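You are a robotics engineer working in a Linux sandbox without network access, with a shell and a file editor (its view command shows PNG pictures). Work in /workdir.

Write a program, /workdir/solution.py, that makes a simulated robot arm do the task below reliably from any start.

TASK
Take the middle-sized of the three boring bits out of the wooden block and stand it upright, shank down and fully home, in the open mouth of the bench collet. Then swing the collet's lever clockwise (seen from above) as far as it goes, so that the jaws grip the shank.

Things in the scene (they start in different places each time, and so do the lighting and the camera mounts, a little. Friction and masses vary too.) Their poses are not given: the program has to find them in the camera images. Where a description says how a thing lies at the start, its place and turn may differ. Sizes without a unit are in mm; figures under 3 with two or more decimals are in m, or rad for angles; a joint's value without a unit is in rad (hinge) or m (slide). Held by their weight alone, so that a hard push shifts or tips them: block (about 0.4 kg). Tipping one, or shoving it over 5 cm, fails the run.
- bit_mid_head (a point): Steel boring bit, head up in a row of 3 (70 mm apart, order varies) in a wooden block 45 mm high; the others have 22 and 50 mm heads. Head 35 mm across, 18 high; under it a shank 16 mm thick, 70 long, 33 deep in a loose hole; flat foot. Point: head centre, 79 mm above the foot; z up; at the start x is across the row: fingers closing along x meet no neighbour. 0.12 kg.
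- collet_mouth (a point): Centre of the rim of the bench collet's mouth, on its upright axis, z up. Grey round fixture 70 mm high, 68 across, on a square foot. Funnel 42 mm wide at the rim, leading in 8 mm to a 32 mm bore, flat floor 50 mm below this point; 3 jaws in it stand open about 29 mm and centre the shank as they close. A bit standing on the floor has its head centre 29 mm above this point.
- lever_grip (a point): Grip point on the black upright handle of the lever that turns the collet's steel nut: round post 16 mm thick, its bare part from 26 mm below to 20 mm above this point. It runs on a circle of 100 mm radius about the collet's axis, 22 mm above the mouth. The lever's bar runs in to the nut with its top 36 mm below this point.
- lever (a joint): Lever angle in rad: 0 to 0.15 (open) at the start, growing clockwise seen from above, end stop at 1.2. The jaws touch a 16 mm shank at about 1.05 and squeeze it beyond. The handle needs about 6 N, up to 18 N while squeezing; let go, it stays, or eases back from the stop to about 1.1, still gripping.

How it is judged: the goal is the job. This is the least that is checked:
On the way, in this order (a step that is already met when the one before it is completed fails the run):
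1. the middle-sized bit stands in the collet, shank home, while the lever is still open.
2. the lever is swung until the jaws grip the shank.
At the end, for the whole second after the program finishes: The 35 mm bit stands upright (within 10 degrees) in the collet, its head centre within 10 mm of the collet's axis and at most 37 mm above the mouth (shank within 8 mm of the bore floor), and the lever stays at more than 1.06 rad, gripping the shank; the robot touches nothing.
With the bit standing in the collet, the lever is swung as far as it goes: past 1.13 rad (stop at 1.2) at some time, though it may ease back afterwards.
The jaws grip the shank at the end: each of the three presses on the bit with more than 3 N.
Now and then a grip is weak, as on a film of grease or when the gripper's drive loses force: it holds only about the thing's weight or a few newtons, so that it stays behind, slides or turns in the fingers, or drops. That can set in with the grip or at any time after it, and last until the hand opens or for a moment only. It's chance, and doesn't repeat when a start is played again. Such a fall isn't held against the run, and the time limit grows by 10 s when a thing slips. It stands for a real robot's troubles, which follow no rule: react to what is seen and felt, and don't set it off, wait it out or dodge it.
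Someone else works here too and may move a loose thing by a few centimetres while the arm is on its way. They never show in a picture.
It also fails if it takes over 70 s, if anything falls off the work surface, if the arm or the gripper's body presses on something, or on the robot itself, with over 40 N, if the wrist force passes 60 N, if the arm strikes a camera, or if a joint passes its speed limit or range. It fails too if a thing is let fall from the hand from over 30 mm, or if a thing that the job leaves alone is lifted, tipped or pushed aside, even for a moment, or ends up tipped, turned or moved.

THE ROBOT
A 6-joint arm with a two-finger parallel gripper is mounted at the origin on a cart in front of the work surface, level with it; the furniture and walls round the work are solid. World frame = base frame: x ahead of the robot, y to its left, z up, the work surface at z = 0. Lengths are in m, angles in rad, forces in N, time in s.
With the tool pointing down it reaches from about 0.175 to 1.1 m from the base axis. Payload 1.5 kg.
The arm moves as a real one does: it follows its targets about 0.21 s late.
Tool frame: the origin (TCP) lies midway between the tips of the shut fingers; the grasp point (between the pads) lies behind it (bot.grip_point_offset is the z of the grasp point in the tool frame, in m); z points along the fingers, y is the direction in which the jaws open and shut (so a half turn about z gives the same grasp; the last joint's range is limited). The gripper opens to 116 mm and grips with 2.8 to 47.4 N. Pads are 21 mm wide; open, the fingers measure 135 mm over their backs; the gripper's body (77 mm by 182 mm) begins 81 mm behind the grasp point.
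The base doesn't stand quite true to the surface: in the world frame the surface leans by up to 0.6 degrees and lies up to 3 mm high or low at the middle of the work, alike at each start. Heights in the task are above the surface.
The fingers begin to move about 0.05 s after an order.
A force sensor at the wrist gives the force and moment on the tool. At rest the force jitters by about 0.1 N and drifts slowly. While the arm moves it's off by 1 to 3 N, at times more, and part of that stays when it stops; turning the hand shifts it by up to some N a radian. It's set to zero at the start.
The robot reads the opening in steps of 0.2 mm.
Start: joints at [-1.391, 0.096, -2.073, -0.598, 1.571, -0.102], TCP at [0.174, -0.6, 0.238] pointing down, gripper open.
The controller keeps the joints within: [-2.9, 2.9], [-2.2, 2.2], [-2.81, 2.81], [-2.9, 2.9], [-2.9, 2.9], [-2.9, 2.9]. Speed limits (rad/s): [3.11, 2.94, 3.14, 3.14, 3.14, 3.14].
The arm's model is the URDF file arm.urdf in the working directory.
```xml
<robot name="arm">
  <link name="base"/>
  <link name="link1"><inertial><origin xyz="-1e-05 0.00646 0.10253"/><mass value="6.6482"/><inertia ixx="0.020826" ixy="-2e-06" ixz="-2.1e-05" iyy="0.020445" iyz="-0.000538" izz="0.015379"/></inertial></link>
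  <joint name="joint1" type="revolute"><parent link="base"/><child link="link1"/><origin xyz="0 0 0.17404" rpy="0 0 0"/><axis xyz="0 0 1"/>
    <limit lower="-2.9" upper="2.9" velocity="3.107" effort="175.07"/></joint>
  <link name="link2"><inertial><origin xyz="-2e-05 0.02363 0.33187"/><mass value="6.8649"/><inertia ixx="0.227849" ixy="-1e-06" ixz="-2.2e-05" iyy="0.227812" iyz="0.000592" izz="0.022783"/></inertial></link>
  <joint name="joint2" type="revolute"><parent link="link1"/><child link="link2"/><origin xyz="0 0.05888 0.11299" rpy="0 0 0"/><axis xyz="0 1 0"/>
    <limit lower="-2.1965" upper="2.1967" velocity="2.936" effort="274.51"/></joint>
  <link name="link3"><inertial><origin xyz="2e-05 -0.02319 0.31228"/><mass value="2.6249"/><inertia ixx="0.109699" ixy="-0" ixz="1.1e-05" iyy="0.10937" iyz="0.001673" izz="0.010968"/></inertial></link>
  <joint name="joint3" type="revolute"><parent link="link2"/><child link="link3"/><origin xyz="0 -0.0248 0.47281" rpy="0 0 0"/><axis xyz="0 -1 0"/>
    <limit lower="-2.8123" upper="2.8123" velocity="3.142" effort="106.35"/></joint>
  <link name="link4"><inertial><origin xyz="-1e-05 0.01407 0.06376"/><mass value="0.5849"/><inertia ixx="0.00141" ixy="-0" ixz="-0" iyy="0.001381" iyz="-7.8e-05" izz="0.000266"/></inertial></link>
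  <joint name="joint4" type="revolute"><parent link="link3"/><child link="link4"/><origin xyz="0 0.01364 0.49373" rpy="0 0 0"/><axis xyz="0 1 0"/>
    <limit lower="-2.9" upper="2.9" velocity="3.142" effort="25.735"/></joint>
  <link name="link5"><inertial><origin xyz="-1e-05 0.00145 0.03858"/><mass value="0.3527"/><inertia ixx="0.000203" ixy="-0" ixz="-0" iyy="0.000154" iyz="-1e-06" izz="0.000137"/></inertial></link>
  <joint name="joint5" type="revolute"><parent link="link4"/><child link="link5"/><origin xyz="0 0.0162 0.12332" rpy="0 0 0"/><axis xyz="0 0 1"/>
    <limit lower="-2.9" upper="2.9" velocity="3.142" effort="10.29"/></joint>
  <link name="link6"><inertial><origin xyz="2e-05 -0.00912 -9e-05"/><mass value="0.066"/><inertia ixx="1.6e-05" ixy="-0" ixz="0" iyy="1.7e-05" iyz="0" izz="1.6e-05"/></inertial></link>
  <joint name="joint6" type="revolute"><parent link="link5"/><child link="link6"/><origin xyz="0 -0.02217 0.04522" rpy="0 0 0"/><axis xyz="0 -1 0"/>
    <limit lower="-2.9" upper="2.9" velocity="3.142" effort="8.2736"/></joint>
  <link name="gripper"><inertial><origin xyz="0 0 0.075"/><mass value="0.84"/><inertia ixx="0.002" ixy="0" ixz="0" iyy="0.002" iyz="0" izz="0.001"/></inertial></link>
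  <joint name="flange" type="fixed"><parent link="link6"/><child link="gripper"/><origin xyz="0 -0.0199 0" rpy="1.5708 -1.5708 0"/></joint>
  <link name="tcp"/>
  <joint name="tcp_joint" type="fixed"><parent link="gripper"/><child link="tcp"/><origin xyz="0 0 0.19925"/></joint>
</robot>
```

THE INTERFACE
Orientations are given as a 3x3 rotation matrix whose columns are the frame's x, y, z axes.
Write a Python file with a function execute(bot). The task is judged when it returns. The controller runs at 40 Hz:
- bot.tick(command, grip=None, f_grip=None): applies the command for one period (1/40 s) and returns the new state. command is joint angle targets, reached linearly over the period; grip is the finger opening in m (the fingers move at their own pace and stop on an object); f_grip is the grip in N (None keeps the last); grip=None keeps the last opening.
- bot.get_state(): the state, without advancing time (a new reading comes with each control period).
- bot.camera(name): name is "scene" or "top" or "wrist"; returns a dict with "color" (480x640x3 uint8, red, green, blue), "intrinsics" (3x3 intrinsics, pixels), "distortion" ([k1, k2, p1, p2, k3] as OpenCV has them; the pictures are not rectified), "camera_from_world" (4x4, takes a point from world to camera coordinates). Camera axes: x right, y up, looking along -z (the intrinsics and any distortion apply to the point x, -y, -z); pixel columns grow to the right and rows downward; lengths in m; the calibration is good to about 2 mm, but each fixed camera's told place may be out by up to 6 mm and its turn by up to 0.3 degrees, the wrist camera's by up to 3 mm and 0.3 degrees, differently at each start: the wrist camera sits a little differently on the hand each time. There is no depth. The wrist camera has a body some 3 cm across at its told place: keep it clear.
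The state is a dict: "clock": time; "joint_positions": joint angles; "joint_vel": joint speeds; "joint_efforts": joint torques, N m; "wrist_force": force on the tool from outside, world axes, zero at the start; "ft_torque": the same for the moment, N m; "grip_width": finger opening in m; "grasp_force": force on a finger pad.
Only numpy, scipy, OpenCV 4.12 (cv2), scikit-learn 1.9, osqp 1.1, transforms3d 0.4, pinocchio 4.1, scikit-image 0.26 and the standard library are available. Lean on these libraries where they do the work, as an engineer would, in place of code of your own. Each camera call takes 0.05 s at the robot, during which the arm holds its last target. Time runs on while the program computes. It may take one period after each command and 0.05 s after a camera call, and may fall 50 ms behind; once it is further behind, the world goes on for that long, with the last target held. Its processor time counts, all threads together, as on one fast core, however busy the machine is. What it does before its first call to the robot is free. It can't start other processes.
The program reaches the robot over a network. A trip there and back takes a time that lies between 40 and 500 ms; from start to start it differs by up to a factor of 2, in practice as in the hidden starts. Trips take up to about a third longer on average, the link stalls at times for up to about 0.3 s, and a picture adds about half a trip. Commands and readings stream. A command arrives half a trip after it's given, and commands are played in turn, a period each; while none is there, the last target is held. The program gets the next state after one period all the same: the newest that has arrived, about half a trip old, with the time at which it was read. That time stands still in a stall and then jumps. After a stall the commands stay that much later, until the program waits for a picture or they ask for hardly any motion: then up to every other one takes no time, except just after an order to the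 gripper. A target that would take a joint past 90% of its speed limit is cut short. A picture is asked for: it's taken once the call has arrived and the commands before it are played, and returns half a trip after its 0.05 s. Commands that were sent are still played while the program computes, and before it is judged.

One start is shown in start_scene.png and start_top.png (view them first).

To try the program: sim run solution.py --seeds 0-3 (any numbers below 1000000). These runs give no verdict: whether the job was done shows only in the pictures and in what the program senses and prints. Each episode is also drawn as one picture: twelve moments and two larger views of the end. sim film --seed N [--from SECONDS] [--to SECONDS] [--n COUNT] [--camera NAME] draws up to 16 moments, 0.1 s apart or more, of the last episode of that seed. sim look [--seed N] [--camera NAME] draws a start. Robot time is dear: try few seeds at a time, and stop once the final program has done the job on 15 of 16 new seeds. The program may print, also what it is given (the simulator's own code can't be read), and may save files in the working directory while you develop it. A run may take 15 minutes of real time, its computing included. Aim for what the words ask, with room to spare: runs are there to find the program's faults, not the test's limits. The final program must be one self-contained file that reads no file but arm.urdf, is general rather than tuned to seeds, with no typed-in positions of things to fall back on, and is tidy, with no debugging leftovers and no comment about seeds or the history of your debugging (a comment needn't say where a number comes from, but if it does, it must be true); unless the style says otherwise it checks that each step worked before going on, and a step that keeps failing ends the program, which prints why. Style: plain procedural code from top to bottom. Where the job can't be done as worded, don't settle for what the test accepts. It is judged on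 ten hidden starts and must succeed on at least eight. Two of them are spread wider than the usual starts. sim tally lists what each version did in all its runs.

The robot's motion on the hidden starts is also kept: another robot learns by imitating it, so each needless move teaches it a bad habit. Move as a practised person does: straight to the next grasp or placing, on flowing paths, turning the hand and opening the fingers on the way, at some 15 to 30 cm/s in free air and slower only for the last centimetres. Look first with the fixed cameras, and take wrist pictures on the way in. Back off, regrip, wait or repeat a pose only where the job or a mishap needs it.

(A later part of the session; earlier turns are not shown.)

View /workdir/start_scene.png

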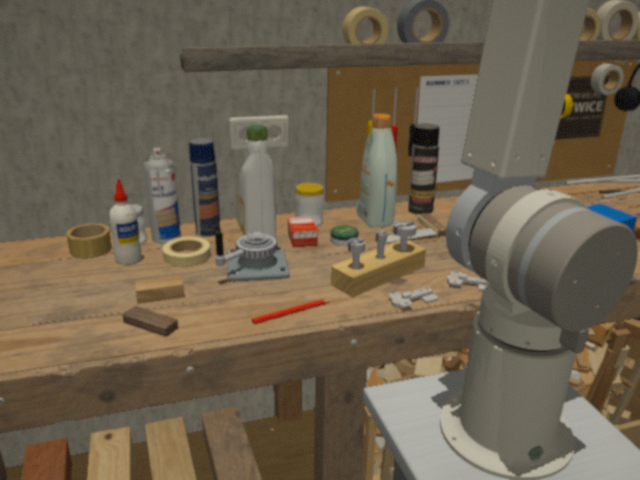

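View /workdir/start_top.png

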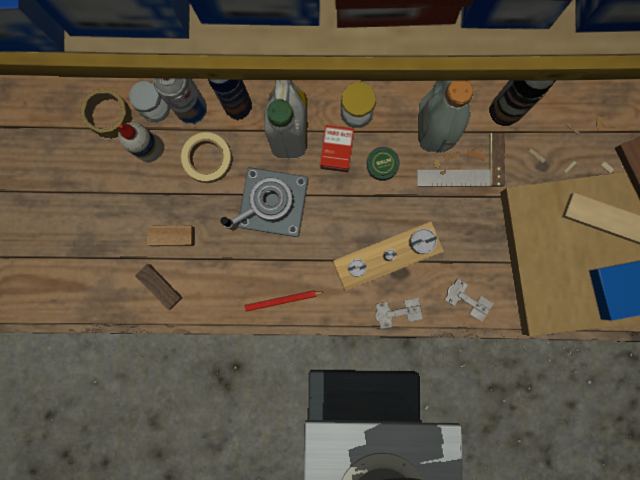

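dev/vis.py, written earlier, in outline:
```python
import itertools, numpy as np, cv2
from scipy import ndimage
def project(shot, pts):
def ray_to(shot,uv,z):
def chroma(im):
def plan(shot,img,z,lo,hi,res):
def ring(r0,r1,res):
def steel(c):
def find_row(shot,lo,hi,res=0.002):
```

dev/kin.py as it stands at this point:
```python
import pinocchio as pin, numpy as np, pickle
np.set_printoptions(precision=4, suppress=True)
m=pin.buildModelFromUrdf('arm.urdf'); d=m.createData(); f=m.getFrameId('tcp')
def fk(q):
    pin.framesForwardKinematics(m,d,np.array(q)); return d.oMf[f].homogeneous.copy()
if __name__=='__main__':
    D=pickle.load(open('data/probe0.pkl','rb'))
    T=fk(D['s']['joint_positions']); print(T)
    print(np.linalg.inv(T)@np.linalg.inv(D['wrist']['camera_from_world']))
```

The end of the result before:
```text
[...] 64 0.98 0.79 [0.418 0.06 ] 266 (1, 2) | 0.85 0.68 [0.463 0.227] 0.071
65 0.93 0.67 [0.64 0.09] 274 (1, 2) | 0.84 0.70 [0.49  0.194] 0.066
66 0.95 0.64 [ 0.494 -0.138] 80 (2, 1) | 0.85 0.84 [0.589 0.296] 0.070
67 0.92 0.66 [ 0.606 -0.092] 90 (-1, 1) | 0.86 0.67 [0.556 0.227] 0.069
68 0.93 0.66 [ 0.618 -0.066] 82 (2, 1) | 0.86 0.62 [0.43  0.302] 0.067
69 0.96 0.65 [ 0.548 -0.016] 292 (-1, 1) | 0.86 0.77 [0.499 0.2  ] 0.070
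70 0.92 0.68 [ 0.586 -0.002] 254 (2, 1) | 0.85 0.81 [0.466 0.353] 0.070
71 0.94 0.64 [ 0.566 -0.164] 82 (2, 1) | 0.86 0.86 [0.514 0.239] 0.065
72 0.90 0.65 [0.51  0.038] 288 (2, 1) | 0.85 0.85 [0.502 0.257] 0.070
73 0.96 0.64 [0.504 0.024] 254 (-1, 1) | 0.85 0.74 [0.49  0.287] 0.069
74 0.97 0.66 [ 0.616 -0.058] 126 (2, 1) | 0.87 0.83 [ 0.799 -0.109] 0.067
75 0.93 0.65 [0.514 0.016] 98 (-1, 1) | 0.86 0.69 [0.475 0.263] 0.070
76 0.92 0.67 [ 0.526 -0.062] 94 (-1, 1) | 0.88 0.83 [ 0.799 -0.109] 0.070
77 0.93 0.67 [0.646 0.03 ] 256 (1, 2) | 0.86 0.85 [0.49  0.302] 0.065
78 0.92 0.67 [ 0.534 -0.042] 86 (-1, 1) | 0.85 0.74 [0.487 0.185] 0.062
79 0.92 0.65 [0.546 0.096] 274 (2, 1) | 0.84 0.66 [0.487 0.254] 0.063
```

```bash
cd /workdir; python3 -c "
import cv2,numpy as np
ims=[cv2.imread(f'data/looktop_{s}.png')[60:350,120:540] for s in [34,56,29,64,66,7,40,77,52]]
cv2.imwrite('dev/m.png',np.vstack([np.hstack(ims[i*3:i*3+3]) for i in range(3)]))"
cat > dev/explore.py <<'E'
import numpy as np, pickle, pinocchio as pin
m=pin.buildModelFromUrdf('arm.urdf'); d=m.createData(); f=m.getFrameId('tcp')
def fk(q):
    pin.framesForwardKinematics(m,d,np.array(q)); return d.oMf[f].copy()
def down(yaw):
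    c,s=np.cos(yaw),np.sin(yaw); return np.array([[c,s,0],[s,-c,0],[0,0,-1.]])
def ik(q,p,R):
    q=q.copy()
    for _ in range(20):
        T=fk(q); e=np.r_[p-T.translation,pin.log3(R@T.rotation.T)]
        if np.abs(e).max()<1e-6: break
        q+=np.linalg.solve(pin.computeFrameJacobian(m,d,q,f,pin.LOCAL_WORLD_ALIGNED),e)
    return q
def execute(bot):
    shots=[]; log=[]
    s=bot.get_state(); q=s['joint_positions'].copy(); T=fk(q)
    cur=dict(q=q,p=T.translation.copy(),yaw=np.arctan2(T.rotation[1,0],T.rotation[0,0]))
    def snap(n,tag):
        sh=bot.camera(n); sh['tag']=tag; sh['name']=n; sh['state']=bot.get_state(); sh['n']=len(log); shots.append(sh)
    def go(p,yaw,t,grip=None,fg=None,at=()):
        p0,y0=cur['p'],cur['yaw']; n=int(t*40); p=np.array(p,float)
        for i in range(1,n+1):
            u=i/n; u=u*u*(3-2*u)
            cur['q']=ik(cur['q'],p0+(p-p0)*u,down(y0+(yaw-y0)*u))
            s=bot.tick(cur['q'],grip,fg); log.append((cur['q'].copy(),s))
            if i in at: snap('wrist','moving')
        cur['p'],cur['yaw']=p,yaw
    def wait(t,**k): go(cur['p'],cur['yaw'],t,**k)
    snap('top','start'); snap('scene','start'); snap('wrist','start')
    B=np.array([0.518,-0.064]); yb=np.radians(84-180); C=np.array([0.547,0.242])
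    go([*B,0.22],yb,3,at=(90,105)); wait(.6); snap('wrist','b22')
    go([*B,0.13],yb,1,grip=0.06,at=(20,)); wait(.6); snap('wrist','b13')
    go([*B,0.2],yb,.7)
    go([*C,0.2],yb,1.6); wait(.6); snap('wrist','c20'); snap('top','c20'); snap('scene','c20')
    go([*C,0.14],yb,.7); wait(.6); snap('wrist','c14')
    a=np.radians(118); L=C+.1*np.array([np.cos(a),np.sin(a)])
    go([*L,0.14],a-np.pi,1,grip=.04); wait(.6); snap('wrist','l14')
    wait(1,grip=0); snap('wrist','closed')
    pickle.dump((shots,log),open('data/explore0.pkl','wb'))
E
sim run dev/explore.py --seeds 0
python3 -c "
import cv2,numpy as np,pickle
S,L=pickle.load(open('data/explore0.pkl','rb'))
ims=[s['color'][...,::-1] for s in S[3:]]+[S[1]['color'][...,::-1]]
print([s['tag'] for s in S[3:]])
cv2.imwrite('dev/m2.png',np.vstack([np.hstack(ims[i*3:i*3+3]) for i in range(4)]))"
```

View /workdir/dev/m.png

View /workdir/dev/m2.png

```text
seed 0: ran (15.25 s)
  peaks (forces smoothed over 0.04 s; joint_speed as a share of its limit): {'wrist_N': 1.05, 'joint_speed': 0.27}
seed 0 drawn, picture: /workdir/pics/film_2_0.png
1 run
['moving', 'moving', 'b22', 'moving', 'b13', 'c20', 'c20', 'c20', 'c14', 'l14', 'closed']
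```

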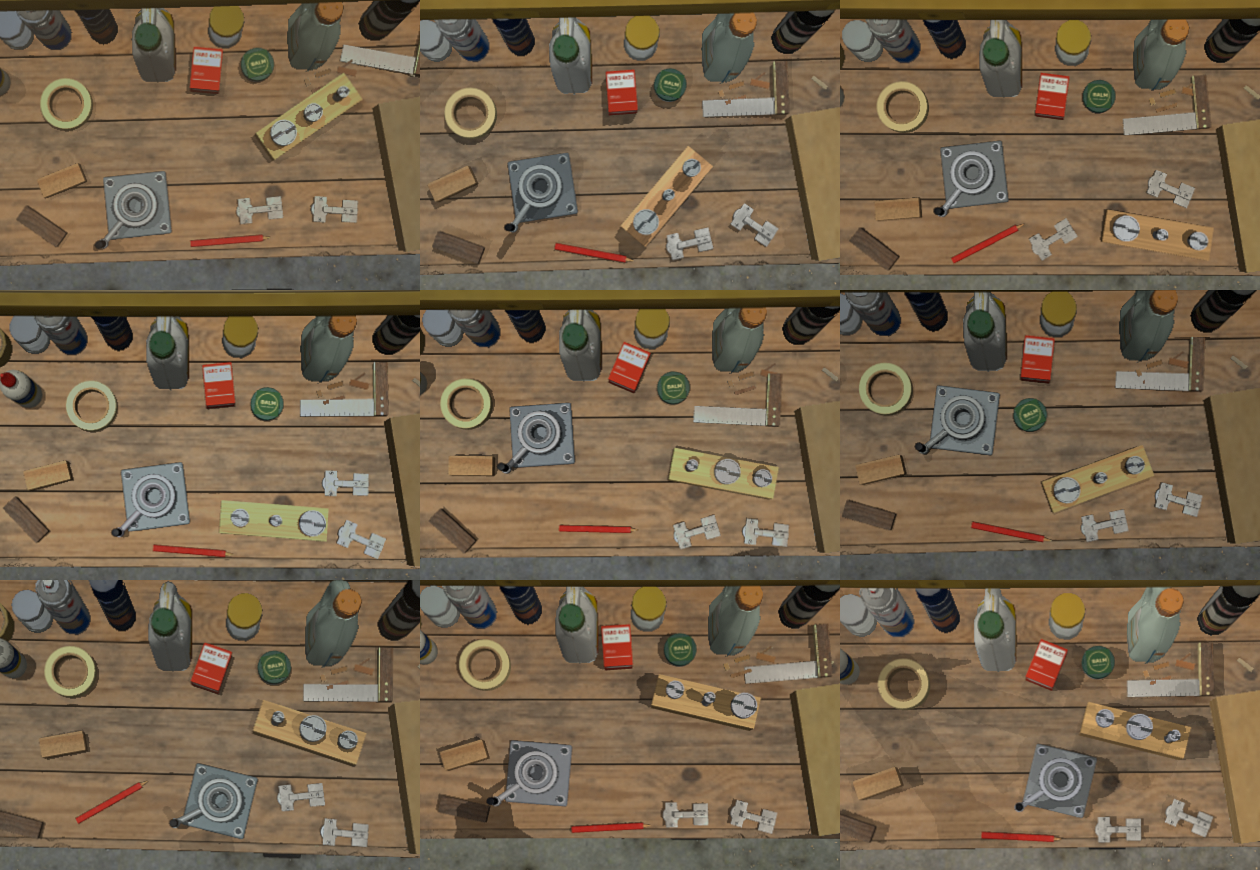

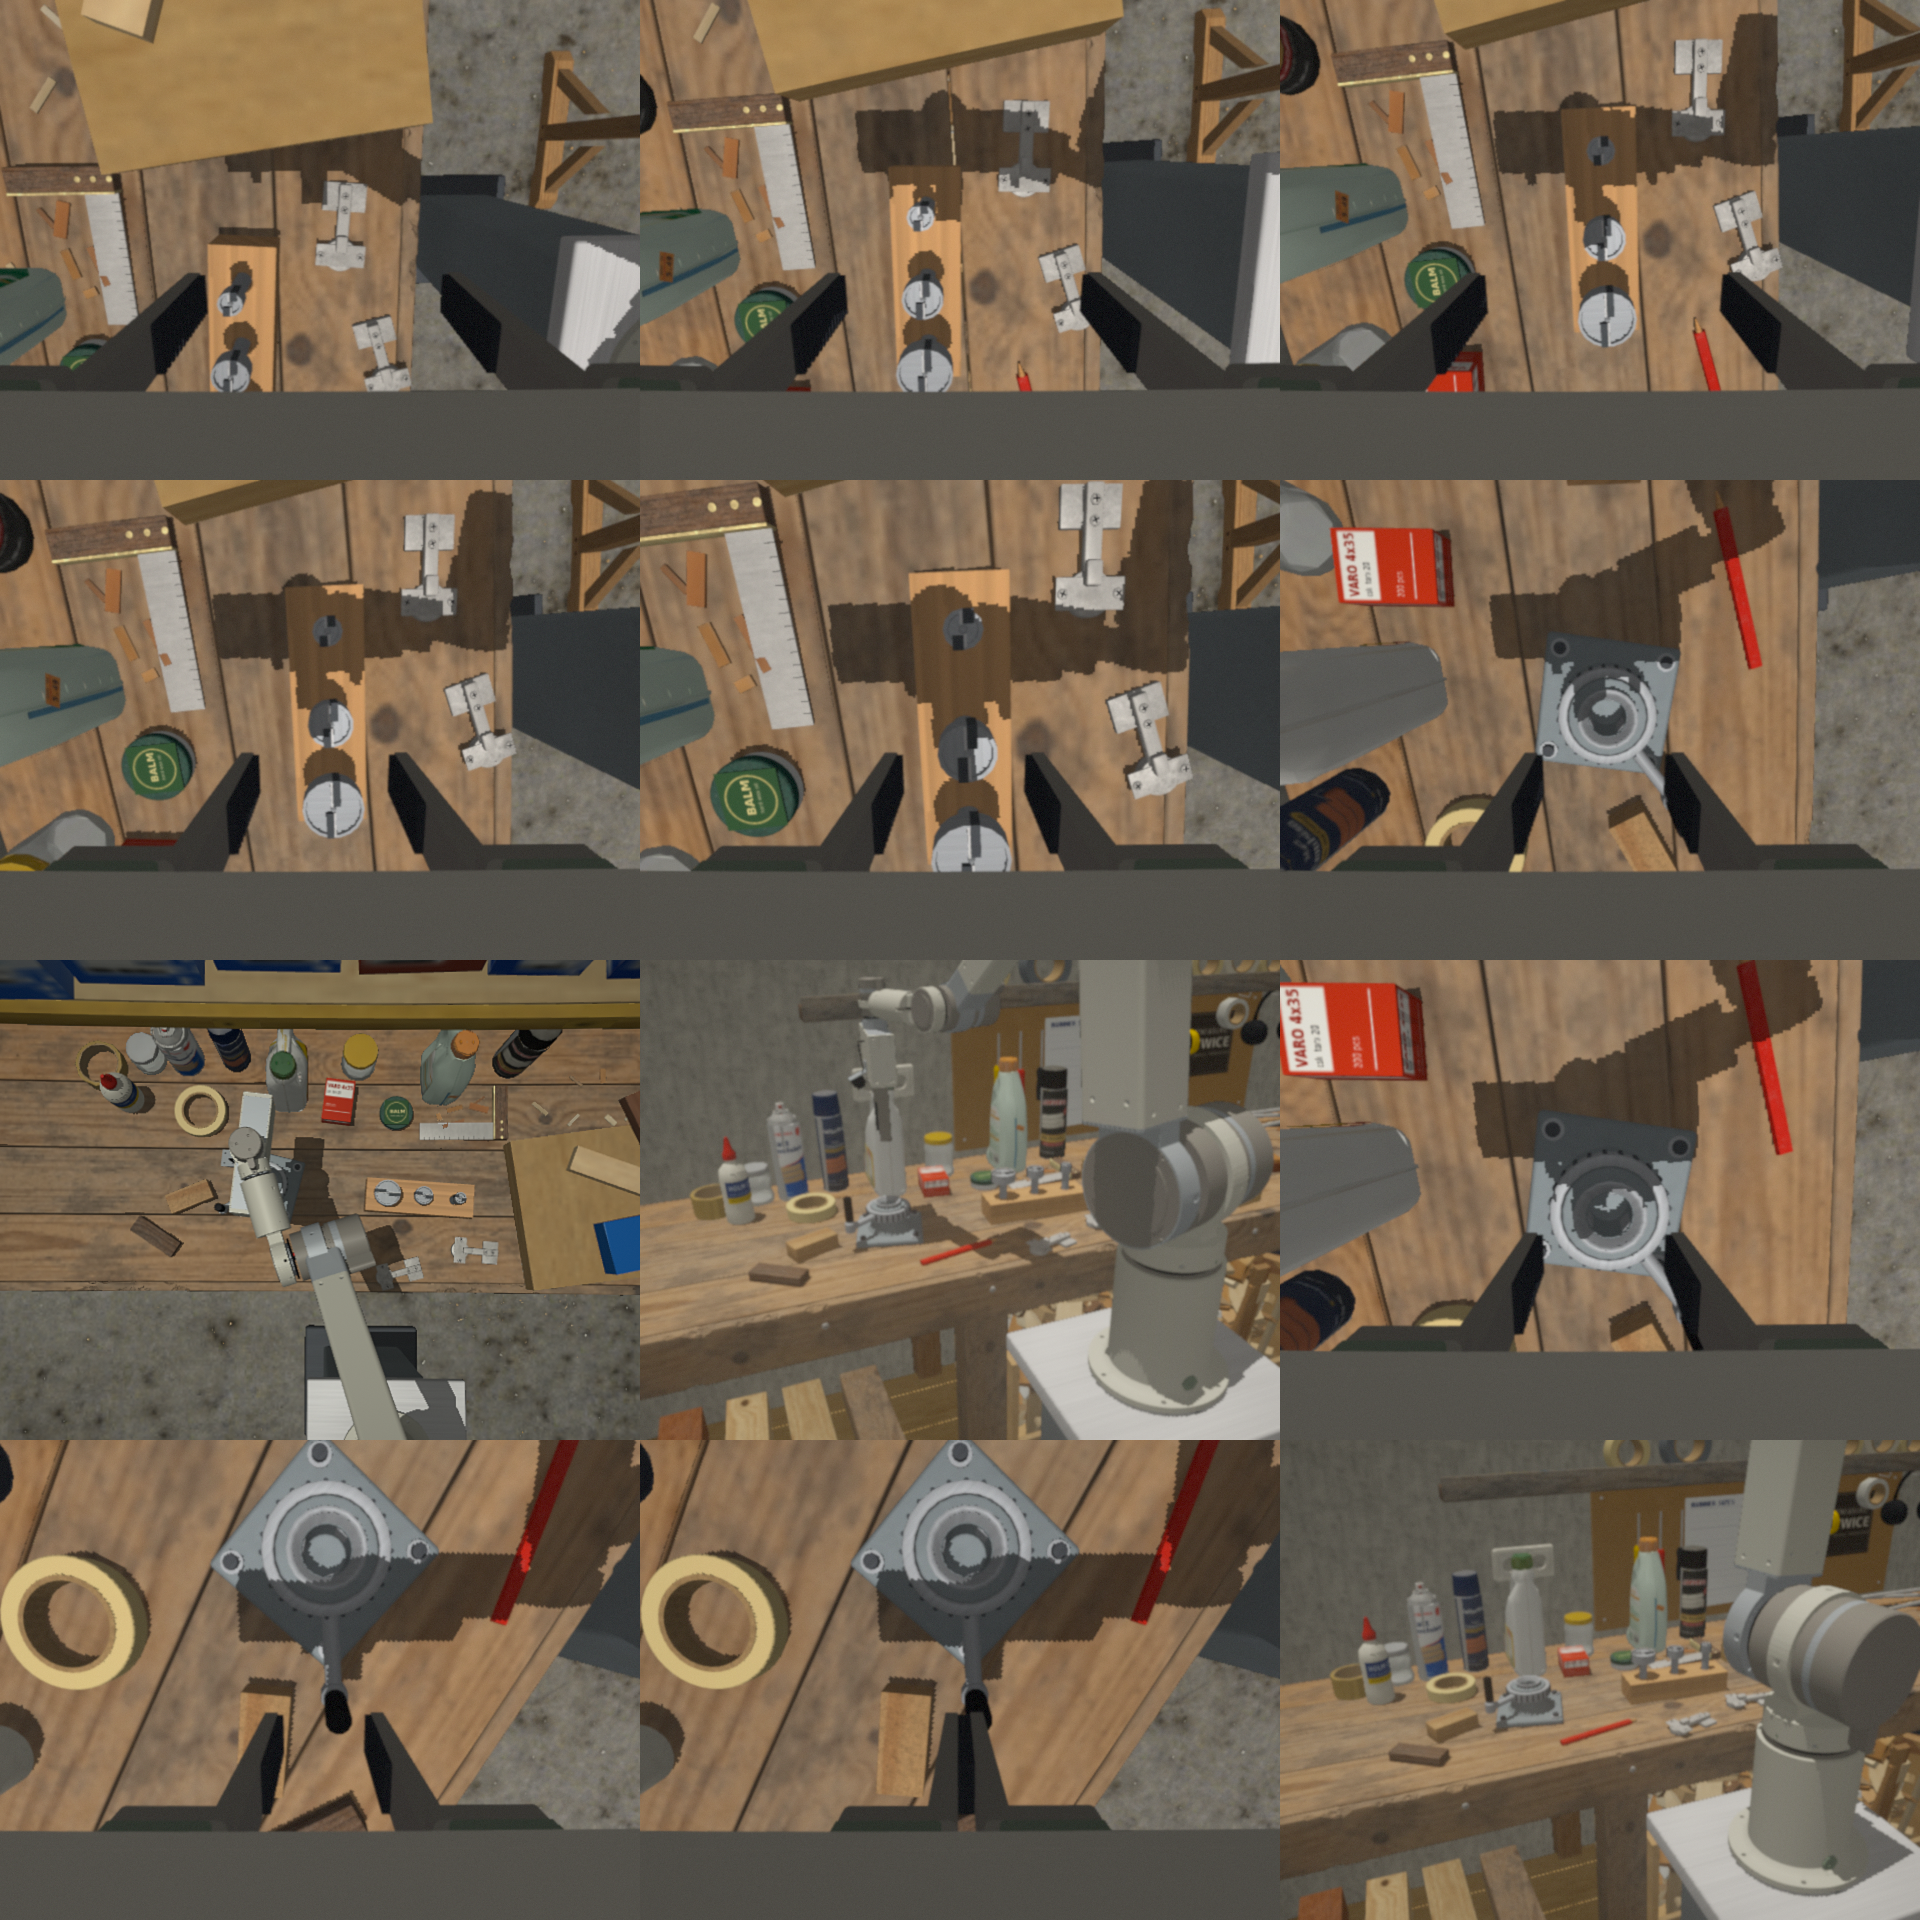

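```bash
cd /workdir; cat > dev/geo.py <<'E'
import sys; sys.path.insert(0,'dev')
from vis import *; from kin import *
S,L=pickle.load(open('data/explore0.pkl','rb'))
for i,s in enumerate(S):
    if s['name']=='wrist':
        X=np.linalg.inv(fk(s['state']['joint_positions']))@np.linalg.inv(s['camera_from_world']); print(i,s['tag'],s['state']['clock'],X[:3,3],X[:3,2],s['state']['grip_width'], fk(s['state']['joint_positions'])[:3,3])
rows=[]
for z in [0.012,0.056,0.07]:
    rows.append(np.hstack([plan(S[i],S[i]['color'],z,(.447,.162),(.627,.342),.0004)[:450,:450,::-1] for i in [8,11,12,0]]))
cv2.imwrite('dev/m.png',np.vstack(rows))
def tri(obs):
    A=np.zeros((3,3));b=np.zeros(3)
    for s,uv in obs:
        o=np.linalg.inv(s['camera_from_world'])[:3,3]; d=ray_to(s,uv,0)-o; d/=np.linalg.norm(d); P=np.eye(3)-np.outer(d,d); A+=P;b+=P@o
    return np.linalg.solve(A,b)
print('green cap',tri([(S[0],(282,105)),(S[1],(241,116))]),'orange',tri([(S[0],(466,82)),(S[1],(369,100))]))
print('bottle fronts',ray_to(S[8],(166,200),0),ray_to(S[6],(124,210),0), 'blue can',ray_to(S[8],(105,305),0))
for z in (.4,.5,.6,.7,.8): print(z,ray_to(S[0],(320,68),z),ray_to(S[1],(300,45),z) )
# tracking
t=np.array([s['clock'] for q,s in L]); e=np.array([fk(q)[:3,3]-fk(s['joint_positions'])[:3,3] for q,s in L]); 
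for i in list(range(115,145,2))+list(range(len(L)-70,len(L),3)): print(i,t[i],e[i]*1000,L[i][1]['wrist_force'],L[i][1]['grip_width'],L[i][1]['grasp_force'])
cv2.imwrite('dev/m2.png',np.vstack([cv2.resize(S[10]['color'][160:330,130:330,::-1],None,fx=4,fy=4,interpolation=cv2.INTER_CUBIC),cv2.resize(S[12]['color'][220:400,220:420,::-1],None,fx=4,fy=4,interpolation=cv2.INTER_CUBIC)]))
E
python3 dev/geo.py
```

View /workdir/dev/m.png

View /workdir/dev/m2.png

```text
2 start 0.3833 [ 0.0659 -0.001  -0.1788] [ 0.223   0.0013 -0.9748] 0.116025 [ 0.1737 -0.5999  0.2377]
3 moving 2.775 [ 0.085   0.0088 -0.1809] [ 0.2218  0.0009 -0.9751] 0.116025 [ 0.4435 -0.1708  0.2215]
4 moving 3.2917 [ 0.0787  0.0055 -0.1792] [ 0.223  -0.0002 -0.9748] 0.116025 [ 0.4878 -0.1015  0.2197]
5 b22 4.4083 [ 0.066  -0.0009 -0.1788] [ 0.223   0.0013 -0.9748] 0.116025 [ 0.5179 -0.0642  0.22  ]
6 moving 5.05 [ 0.066  -0.002  -0.1905] [ 0.2224  0.0055 -0.9749] 0.060554000000000004 [ 0.5199 -0.0645  0.1907]
7 b13 6.2917 [ 0.0659 -0.001  -0.179 ] [ 0.2229  0.0016 -0.9748] 0.059891 [ 0.5181 -0.064   0.1303]
8 c20 9.3333 [ 0.0661 -0.001  -0.1788] [ 0.223   0.0014 -0.9748] 0.059891 [0.5471 0.2417 0.2001]
11 c14 11.0417 [ 0.0659 -0.001  -0.179 ] [ 0.2231  0.0015 -0.9748] 0.059891 [0.5471 0.2421 0.1403]
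12 l14 12.7833 [ 0.066  -0.0009 -0.1786] [ 0.223   0.0011 -0.9748] 0.040001 [0.5002 0.3301 0.14  ]
13 closed 13.925 [ 0.0659 -0.001  -0.1788] [ 0.223   0.0016 -0.9748] 0.000442 [0.5001 0.3303 0.14  ]
green cap [0.7205 0.199  0.2722] orange [ 0.76   -0.1133  0.2702]
bottle fronts [0.6998 0.2054 0.    ] [ 0.7222 -0.0954  0.    ] blue can [0.7874 0.3094 0.    ]
0.4 [0.7408 0.1395 0.4   ] [0.7967 0.0335 0.4   ]
0.5 [0.706  0.1403 0.5   ] [-0.0948  0.3158  0.5   ]
0.6 [0.6712 0.141  0.6   ] [-0.9863  0.5982  0.6   ]
0.7 [0.6364 0.1418 0.7   ] [-1.8777  0.8805  0.7   ]
0.8 [0.6016 0.1425 0.8   ] [-2.7692  1.1629  0.8   ]
115 3.5667 [13.3582 16.5731 -0.1466] [ 1.5299 -2.0052 -0.2312] 0.116025 0.0
117 3.6167 [11.1218 14.565  -0.3126] [ 1.1906 -1.0579 -1.1483] 0.116025 0.0
119 3.6667 [ 8.503  11.5755 -0.3264] [ 1.3405 -0.7863 -0.3803] 0.116025 0.0
121 3.7167 [ 6.0041  8.3354 -0.2035] [ 1.4494 -0.8959 -0.1181] 0.116025 0.0
123 3.7667 [ 4.0139  5.569  -0.0411] [ 1.9598 -0.7958  0.155 ] 0.116025 0.0
125 3.8167 [2.5692 3.4532 0.1069] [ 2.5782 -0.5431 -0.1734] 0.116025 0.0
127 3.8667 [1.6364 2.0131 0.207 ] [ 2.0598 -0.4659 -0.2553] 0.116025 0.0
129 3.9167 [1.0819 1.1529 0.2519] [ 1.8298 -0.5118 -0.5247] 0.116025 0.0
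131 3.9667 [0.7692 0.6885 0.2397] [ 1.4985 -0.617  -0.2524] 0.116025 0.0
133 4.0167 [0.5762 0.4769 0.1752] [ 1.3615 -0.3326  0.0406] 0.116025 0.0
135 4.0667 [0.4488 0.3836 0.1023] [ 1.5415 -0.5827  0.2435] 0.116025 0.0
137 4.1167 [0.3504 0.3466 0.0419] [ 1.6247 -0.7386 -0.0591] 0.116025 0.0
139 4.1667 [ 0.2681  0.3296 -0.0051] [ 1.5297 -0.7445 -0.0938] 0.116025 0.0
141 4.2167 [ 0.2069  0.3079 -0.0282] [ 1.6948 -0.6093  0.0418] 0.116025 0.0
143 4.2667 [ 0.1494  0.2785 -0.0449] [ 1.6874 -0.6398 -0.0466] 0.116025 0.0
410 11.9167 [-12.8444  25.7395   1.4511] [ 1.4477 -0.3965  1.0233] 0.040001 0.0
413 11.9917 [-9.5229 20.4796  1.4463] [-0.2754  0.0679 -0.3442] 0.040001 0.0
416 12.0667 [-5.4086 13.8907  1.4371] [-0.4336  0.2792 -0.4927] 0.040001 0.0
419 12.1417 [-1.7565  8.2564  1.7075] [-0.2554  0.0436 -0.569 ] 0.040001 0.0
422 12.2167 [0.7411 4.5941 2.1499] [-0.9491 -0.1509  0.4213] 0.040001 0.0
425 12.2917 [2.0085 2.8118 2.4705] [-1.1955  0.5336 -0.3475] 0.040001 0.0
428 12.3667 [2.4715 2.1728 2.6134] [-1.1095  0.4825 -0.2312] 0.040001 0.0
431 12.4417 [2.2445 1.8181 2.3527] [-1.6048  0.3949  0.0964] 0.040001 0.0
434 12.5167 [1.3252 1.3006 1.5069] [-1.0231  0.7335 -0.1608] 0.040001 0.0
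437 12.5917 [0.4888 0.8155 0.717 ] [-1.0435  0.5029 -0.0479] 0.040001 0.0
440 12.8083 [-0.1248  0.1903  0.0115] [-0.9638  0.415  -0.1077] 0.040001 0.0
443 12.8833 [-0.1487  0.0928 -0.0391] [-1.0291  0.2731 -0.0544] 0.040001 0.0
446 12.9583 [-0.1778  0.0095 -0.0995] [-0.9114  0.0973  0.0614] 0.035581 0.0
449 13.0333 [-0.2119 -0.0535 -0.1479] [-0.9378  0.0842  0.0013] 0.026741 0.0
452 13.1083 [-0.2443 -0.0947 -0.1974] [-0.9538  0.1989 -0.0969] 0.017238 0.0
455 13.1833 [-0.2462 -0.1143 -0.2035] [-1.0167  0.1727 -0.0388] 0.007514 0.0
458 13.2583 [-0.2567 -0.1277 -0.215 ] [-0.9315  0.1006 -0.068 ] 0.001547 0.0
461 13.3333 [-0.2628 -0.1361 -0.2265] [-0.9758  0.1385 -0.133 ] 0.000442 0.0
464 13.4083 [-0.2698 -0.1394 -0.236 ] [-0.9751  0.0404 -0.1084] 0.000442 0.0
467 13.4833 [-0.2728 -0.1452 -0.2377] [-1.0622  0.1752 -0.0927] 0.000442 0.0
470 13.5583 [-0.2731 -0.1399 -0.2309] [-1.0397  0.0741 -0.0301] 0.000442 0.0
473 13.6333 [-0.2798 -0.1462 -0.2419] [-1.0109  0.1411 -0.0376] 0.000442 0.0
476 13.7083 [-0.2787 -0.1383 -0.2369] [-1.0229  0.0712 -0.0219] 0.000442 0.0
479 13.7833 [-0.2773 -0.14   -0.2295] [-1.0021  0.1911 -0.0318] 0.000442 0.0
```

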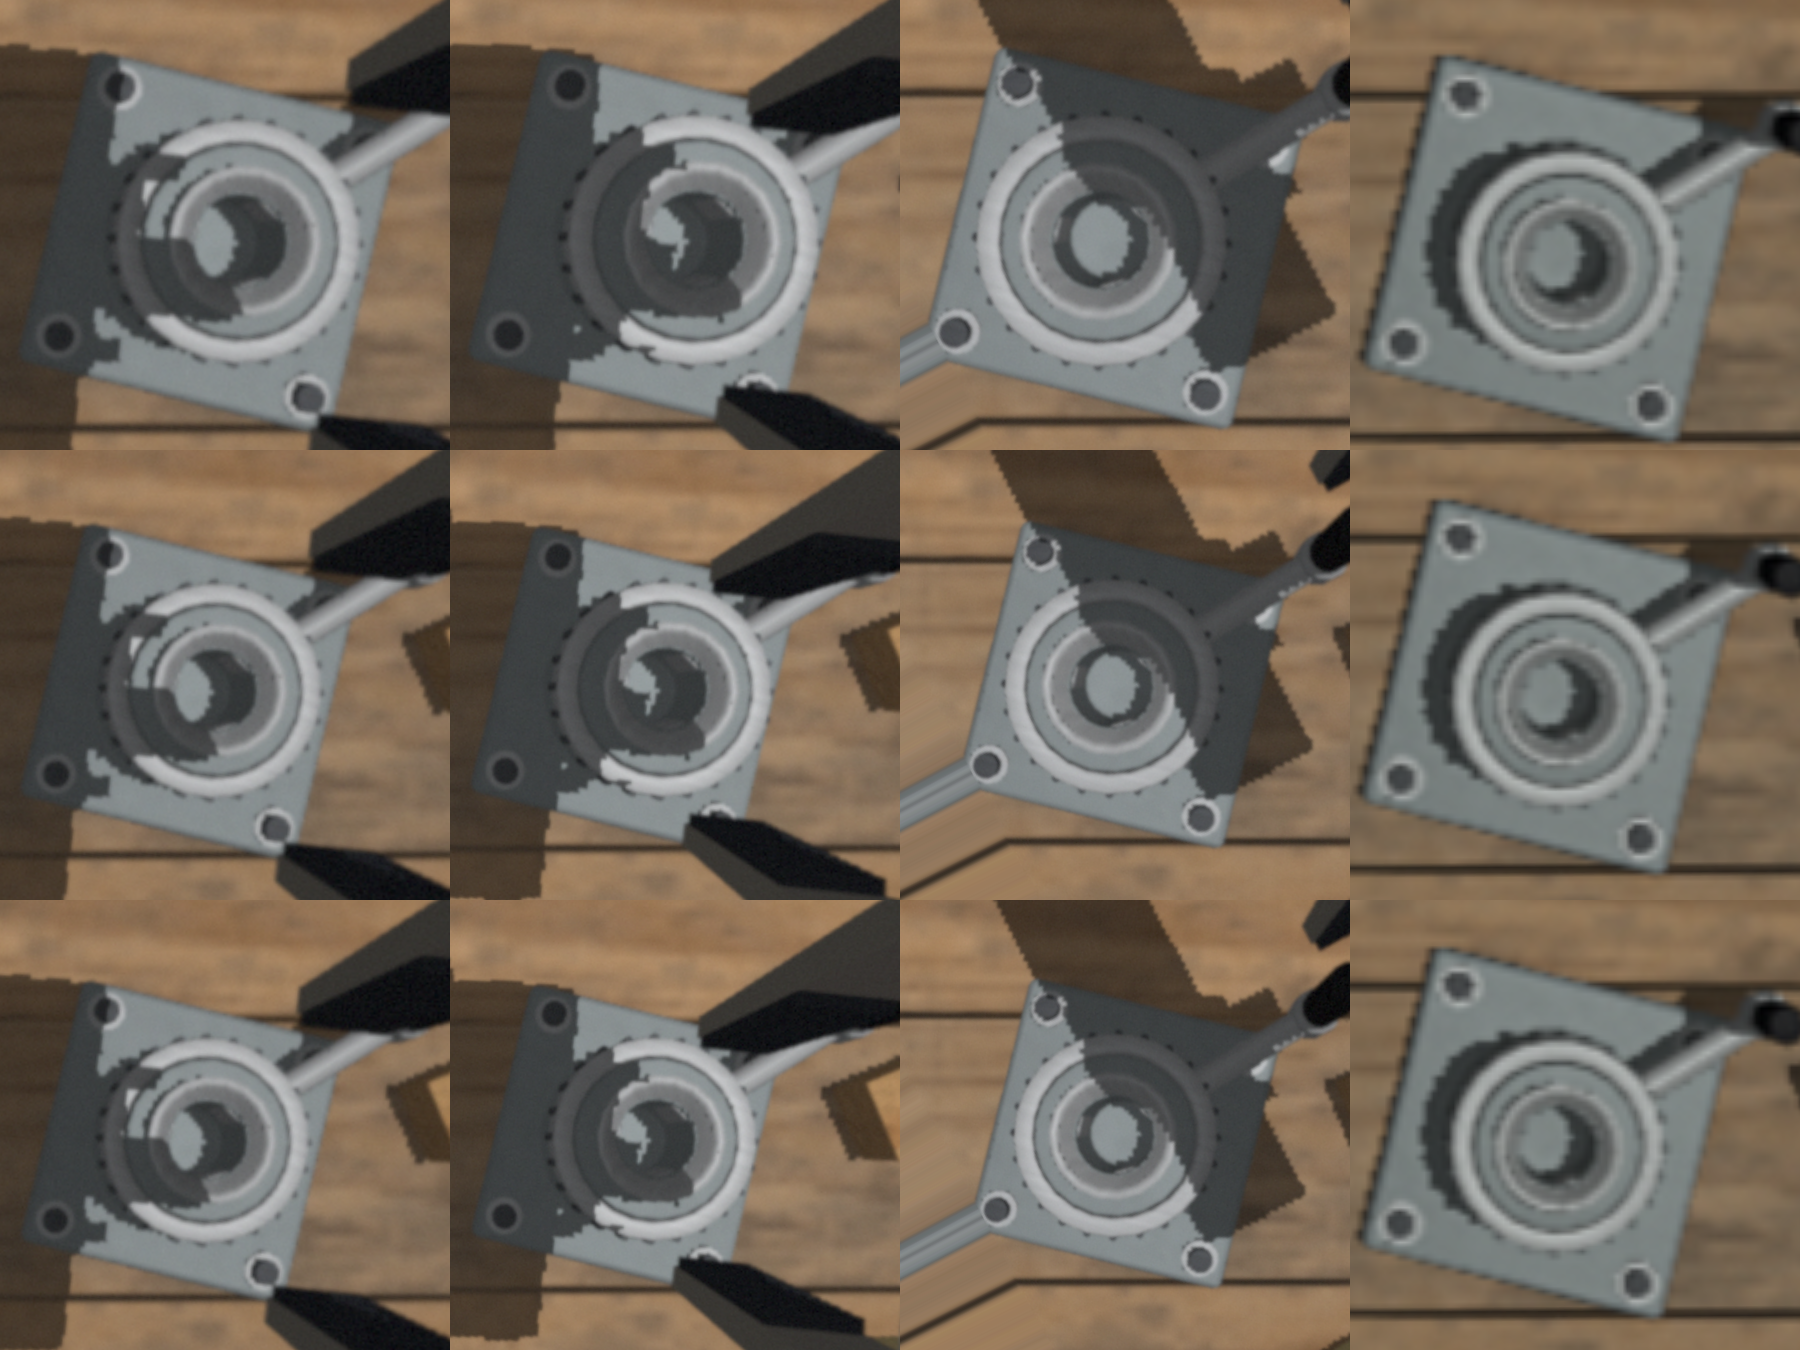

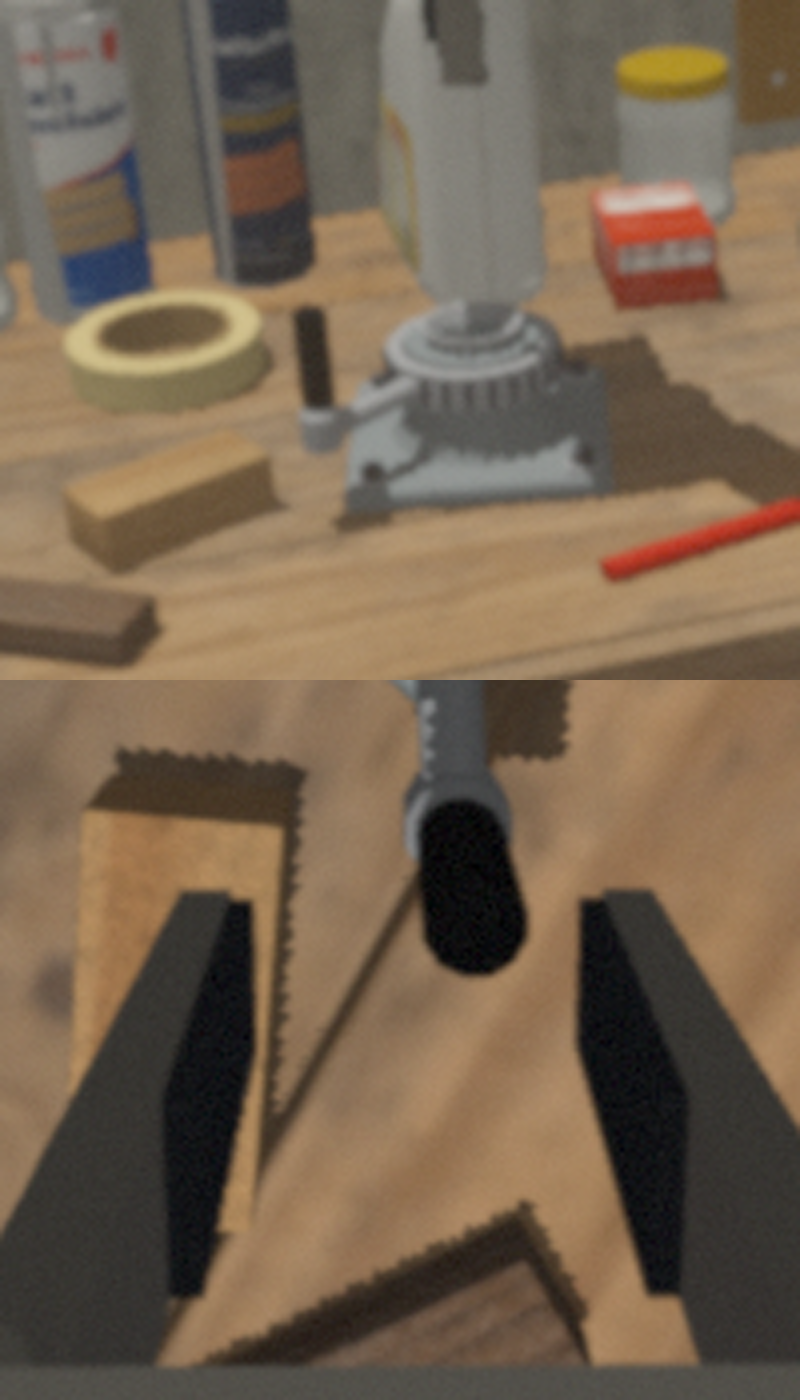

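```bash
cd /workdir; cat > dev/fit.py <<'E'
import sys; sys.path.insert(0,'dev')
from vis import *; from kin import *
from scipy.optimize import minimize
S,L=pickle.load(open('data/explore0.pkl','rb'))
def samp(img,uv): return ndimage.map_coordinates(img,[uv[...,1],uv[...,0]],order=1,mode='nearest')
def contrast(shot,img,ins,outs): return (samp(img,project(shot,outs))-samp(img,project(shot,ins))).mean(-1)
def search(f,x,span,levels=3,n=9):
    x=np.array(x,float); span=np.array(span,float)
    for _ in range(levels):
        g=x+span*np.stack(np.meshgrid(*[np.linspace(-1,1,n)]*len(x),indexing='ij'),-1).reshape(-1,len(x))
        s=f(g); x=g[np.argmax(s)]; span=span*2.4/(n-1)
    return x,s.max()
def cyl(shot,c,r,z0,z1,gap,n=48):
    a=np.linspace(0,2*np.pi,n,endpoint=False); u=np.stack([np.cos(a),np.sin(a),0*a],1)
    eye=np.linalg.inv(shot['camera_from_world'])[:3,3]
    near=u[:,:2]@(eye[:2]-c)>r
    p=u*r+[*c,0]; p[:,2]=np.where(near,z0,z1)
    return p-gap*u,p+gap*u
def shift(g): return np.c_[g,np.zeros(len(g))][:,None]
def sq(g,half,gap,z=0.012):
    t=np.linspace(-.9,.9,16); out=[]
    for h in (half-gap,half+gap):
        w=np.concatenate([(h+1j*t*half)*1j**k for k in range(4)])
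        p=(g[:,0]+1j*g[:,1])[:,None]+w*np.exp(1j*g[:,2:3])
        out.append(np.stack([p.real,p.imag,np.full(p.shape,z)],-1))
    return out
def fingers(w,gap):
    P=[];N=[]
    for s in (-1,1):
        for x in np.linspace(-.008,.008,8): P.append([x,s*w/2,0]);N.append([0,-s,0])
        for z in np.linspace(-.003,-.025,8): P.append([-.0105,s*w/2,z]);N.append([-.7,-.7*s,0])
        for y in np.linspace(.001,.007,8): P.append([.0105,s*(w/2+y),0]);N.append([1,0,0])
    P,N=np.array(P),np.array(N); return P-gap*N,P+gap*N
if __name__=='__main__':
  X=np.linalg.inv(fk(S[2]['state']['joint_positions']))@np.linalg.inv(S[2]['camera_from_world'])
  for i in [2,3,4,5,6,7,8,11,12]:
    sh=dict(S[i]); sh['camera_from_world']=np.linalg.inv(X); lum=np.sqrt(cv2.GaussianBlur(sh['color'].astype(np.float32).mean(2),(0,0),.8))
    a,b=fingers(sh['state']['grip_width'],.0007)
    print('fing',i,search(lambda g:contrast(sh,lum,a+shift(g),b+shift(g)),[0,0],[.005,.005]))
  for i in [0,3,4,5,6,7]:
    sh=S[i]; c=cv2.GaussianBlur(chroma(sh['color']),(0,0),1)
    o=[]
    for p,r in [((.518,-.064),.0175),((.525,.005),.025),((.511,-.134),.011)]:
        a,b=cyl(sh,np.array(p),r,.082,.1,.0015)
        x,s=search(lambda g:contrast(sh,c,a+shift(g),b+shift(g)),[0,0],[.012,.012],4); o+=[(x+p)*1000,round(s,2)]
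    print('head',i,*o)
  for i in [0,8,11,12]:
    sh=S[i]; c=cv2.GaussianBlur(chroma(sh['color']),(0,0),1)
    for h in (.058,.059,.06,.061,.062,.063,.064):
        print('foot',i,h,search(lambda g:contrast(sh,c,*sq(g,h,.0015)),[.547,.242,-.2],[.012,.012,.15],4,7))
E
python3 dev/fit.py
```

```text
fing 2 (array([-0.0026, -0.0002]), np.float32(1.9314485))
fing 3 (array([-0.0006,  0.0008]), np.float32(2.61156))
fing 4 (array([-0.0011,  0.0009]), np.float32(2.90788))
fing 5 (array([-0.001 ,  0.0009]), np.float32(2.8947575))
fing 6 (array([-0.0027, -0.0014]), np.float32(2.2037146))
fing 7 (array([-0.0016,  0.0006]), np.float32(2.9242325))
fing 8 (array([-0.0025,  0.0003]), np.float32(3.1001246))
fing 11 (array([-0.002 ,  0.0009]), np.float32(3.2177305))
fing 12 (array([-0.002 ,  0.0006]), np.float32(3.4896681))
head 0 [518.9   -63.811] 0.16 [523.551   6.089] 0.15 [ 513.73 -132.83] 0.13
head 3 [516.551 -61.   ] 0.14 [542.004 -10.051] 0.01 [ 512.251 -131.108] 0.2
head 4 [516.551 -61.351] 0.22 [521.181   8.351] 0.13 [ 511.9   -131.459] 0.23
head 5 [516.359 -61.522] 0.26 [521.1     8.189] 0.21 [ 511.819 -131.441] 0.27
head 6 [516.089 -61.468] 0.27 [520.938   8.189] 0.22 [ 511.63  -131.549] 0.28
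head 7 [515.468 -61.9  ] 0.29 [520.251   8.459] 0.13 [ 510.919 -131.549] 0.31
foot 0 0.058 (array([ 0.5547,  0.25  , -0.2452]), np.float32(0.05406145))
foot 0 0.059 (array([ 0.5506,  0.2376, -0.2468]), np.float32(0.055182856))
foot 0 0.06 (array([ 0.5402,  0.241 , -0.2452]), np.float32(0.060415305))
foot 0 0.061 (array([ 0.5414,  0.242 , -0.2452]), np.float32(0.06029639))
foot 0 0.062 (array([ 0.543 ,  0.2429, -0.242 ]), np.float32(0.062579714))
foot 0 0.063 (array([ 0.5458,  0.2441, -0.2516]), np.float32(0.08056335))
foot 0 0.064 (array([ 0.546 ,  0.2448, -0.25  ]), np.float32(0.102598086))
foot 8 0.058 (array([ 0.5396,  0.2533, -0.238 ]), np.float32(0.0857088))
foot 8 0.059 (array([ 0.5378,  0.242 , -0.238 ]), np.float32(0.09479204))
foot 8 0.06 (array([ 0.539 ,  0.2427, -0.2348]), np.float32(0.09431304))
foot 8 0.061 (array([ 0.546 ,  0.2423, -0.242 ]), np.float32(0.08484569))
foot 8 0.062 (array([ 0.5418,  0.2444, -0.2352]), np.float32(0.09589332))
foot 8 0.063 (array([ 0.5436,  0.2457, -0.238 ]), np.float32(0.13969427))
foot 8 0.064 (array([ 0.544,  0.246, -0.242]), np.float32(0.1684097))
foot 11 0.058 (array([ 0.5476,  0.2384, -0.242 ]), np.float32(0.08836538))
foot 11 0.059 (array([ 0.5374,  0.2417, -0.2348]), np.float32(0.094143145))
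foot 11 0.06 (array([ 0.5387,  0.2426, -0.242 ]), np.float32(0.09192977))
foot 11 0.061 (array([ 0.5454,  0.242 , -0.238 ]), np.float32(0.08607328))
foot 11 0.062 (array([ 0.5411,  0.2441, -0.2368]), np.float32(0.09182648))
foot 11 0.063 (array([ 0.5434,  0.2454, -0.2428]), np.float32(0.13488197))
foot 11 0.064 (array([ 0.5434,  0.2456, -0.2396]), np.float32(0.15946782))
foot 12 0.058 (array([ 0.535 ,  0.243 , -0.2452]), np.float32(0.108548135))
foot 12 0.059 (array([ 0.548 ,  0.2506, -0.242 ]), np.float32(0.09682952))
foot 12 0.06 (array([ 0.5467,  0.25  , -0.242 ]), np.float32(0.09711003))
foot 12 0.061 (array([ 0.5386,  0.2453, -0.2452]), np.float32(0.10515489))
foot 12 0.062 (array([ 0.5398,  0.2463, -0.242 ]), np.float32(0.104446195))
foot 12 0.063 (array([ 0.542 ,  0.2472, -0.242 ]), np.float32(0.1679858))
foot 12 0.064 (array([ 0.542 ,  0.2473, -0.242 ]), np.float32(0.1934565))
```

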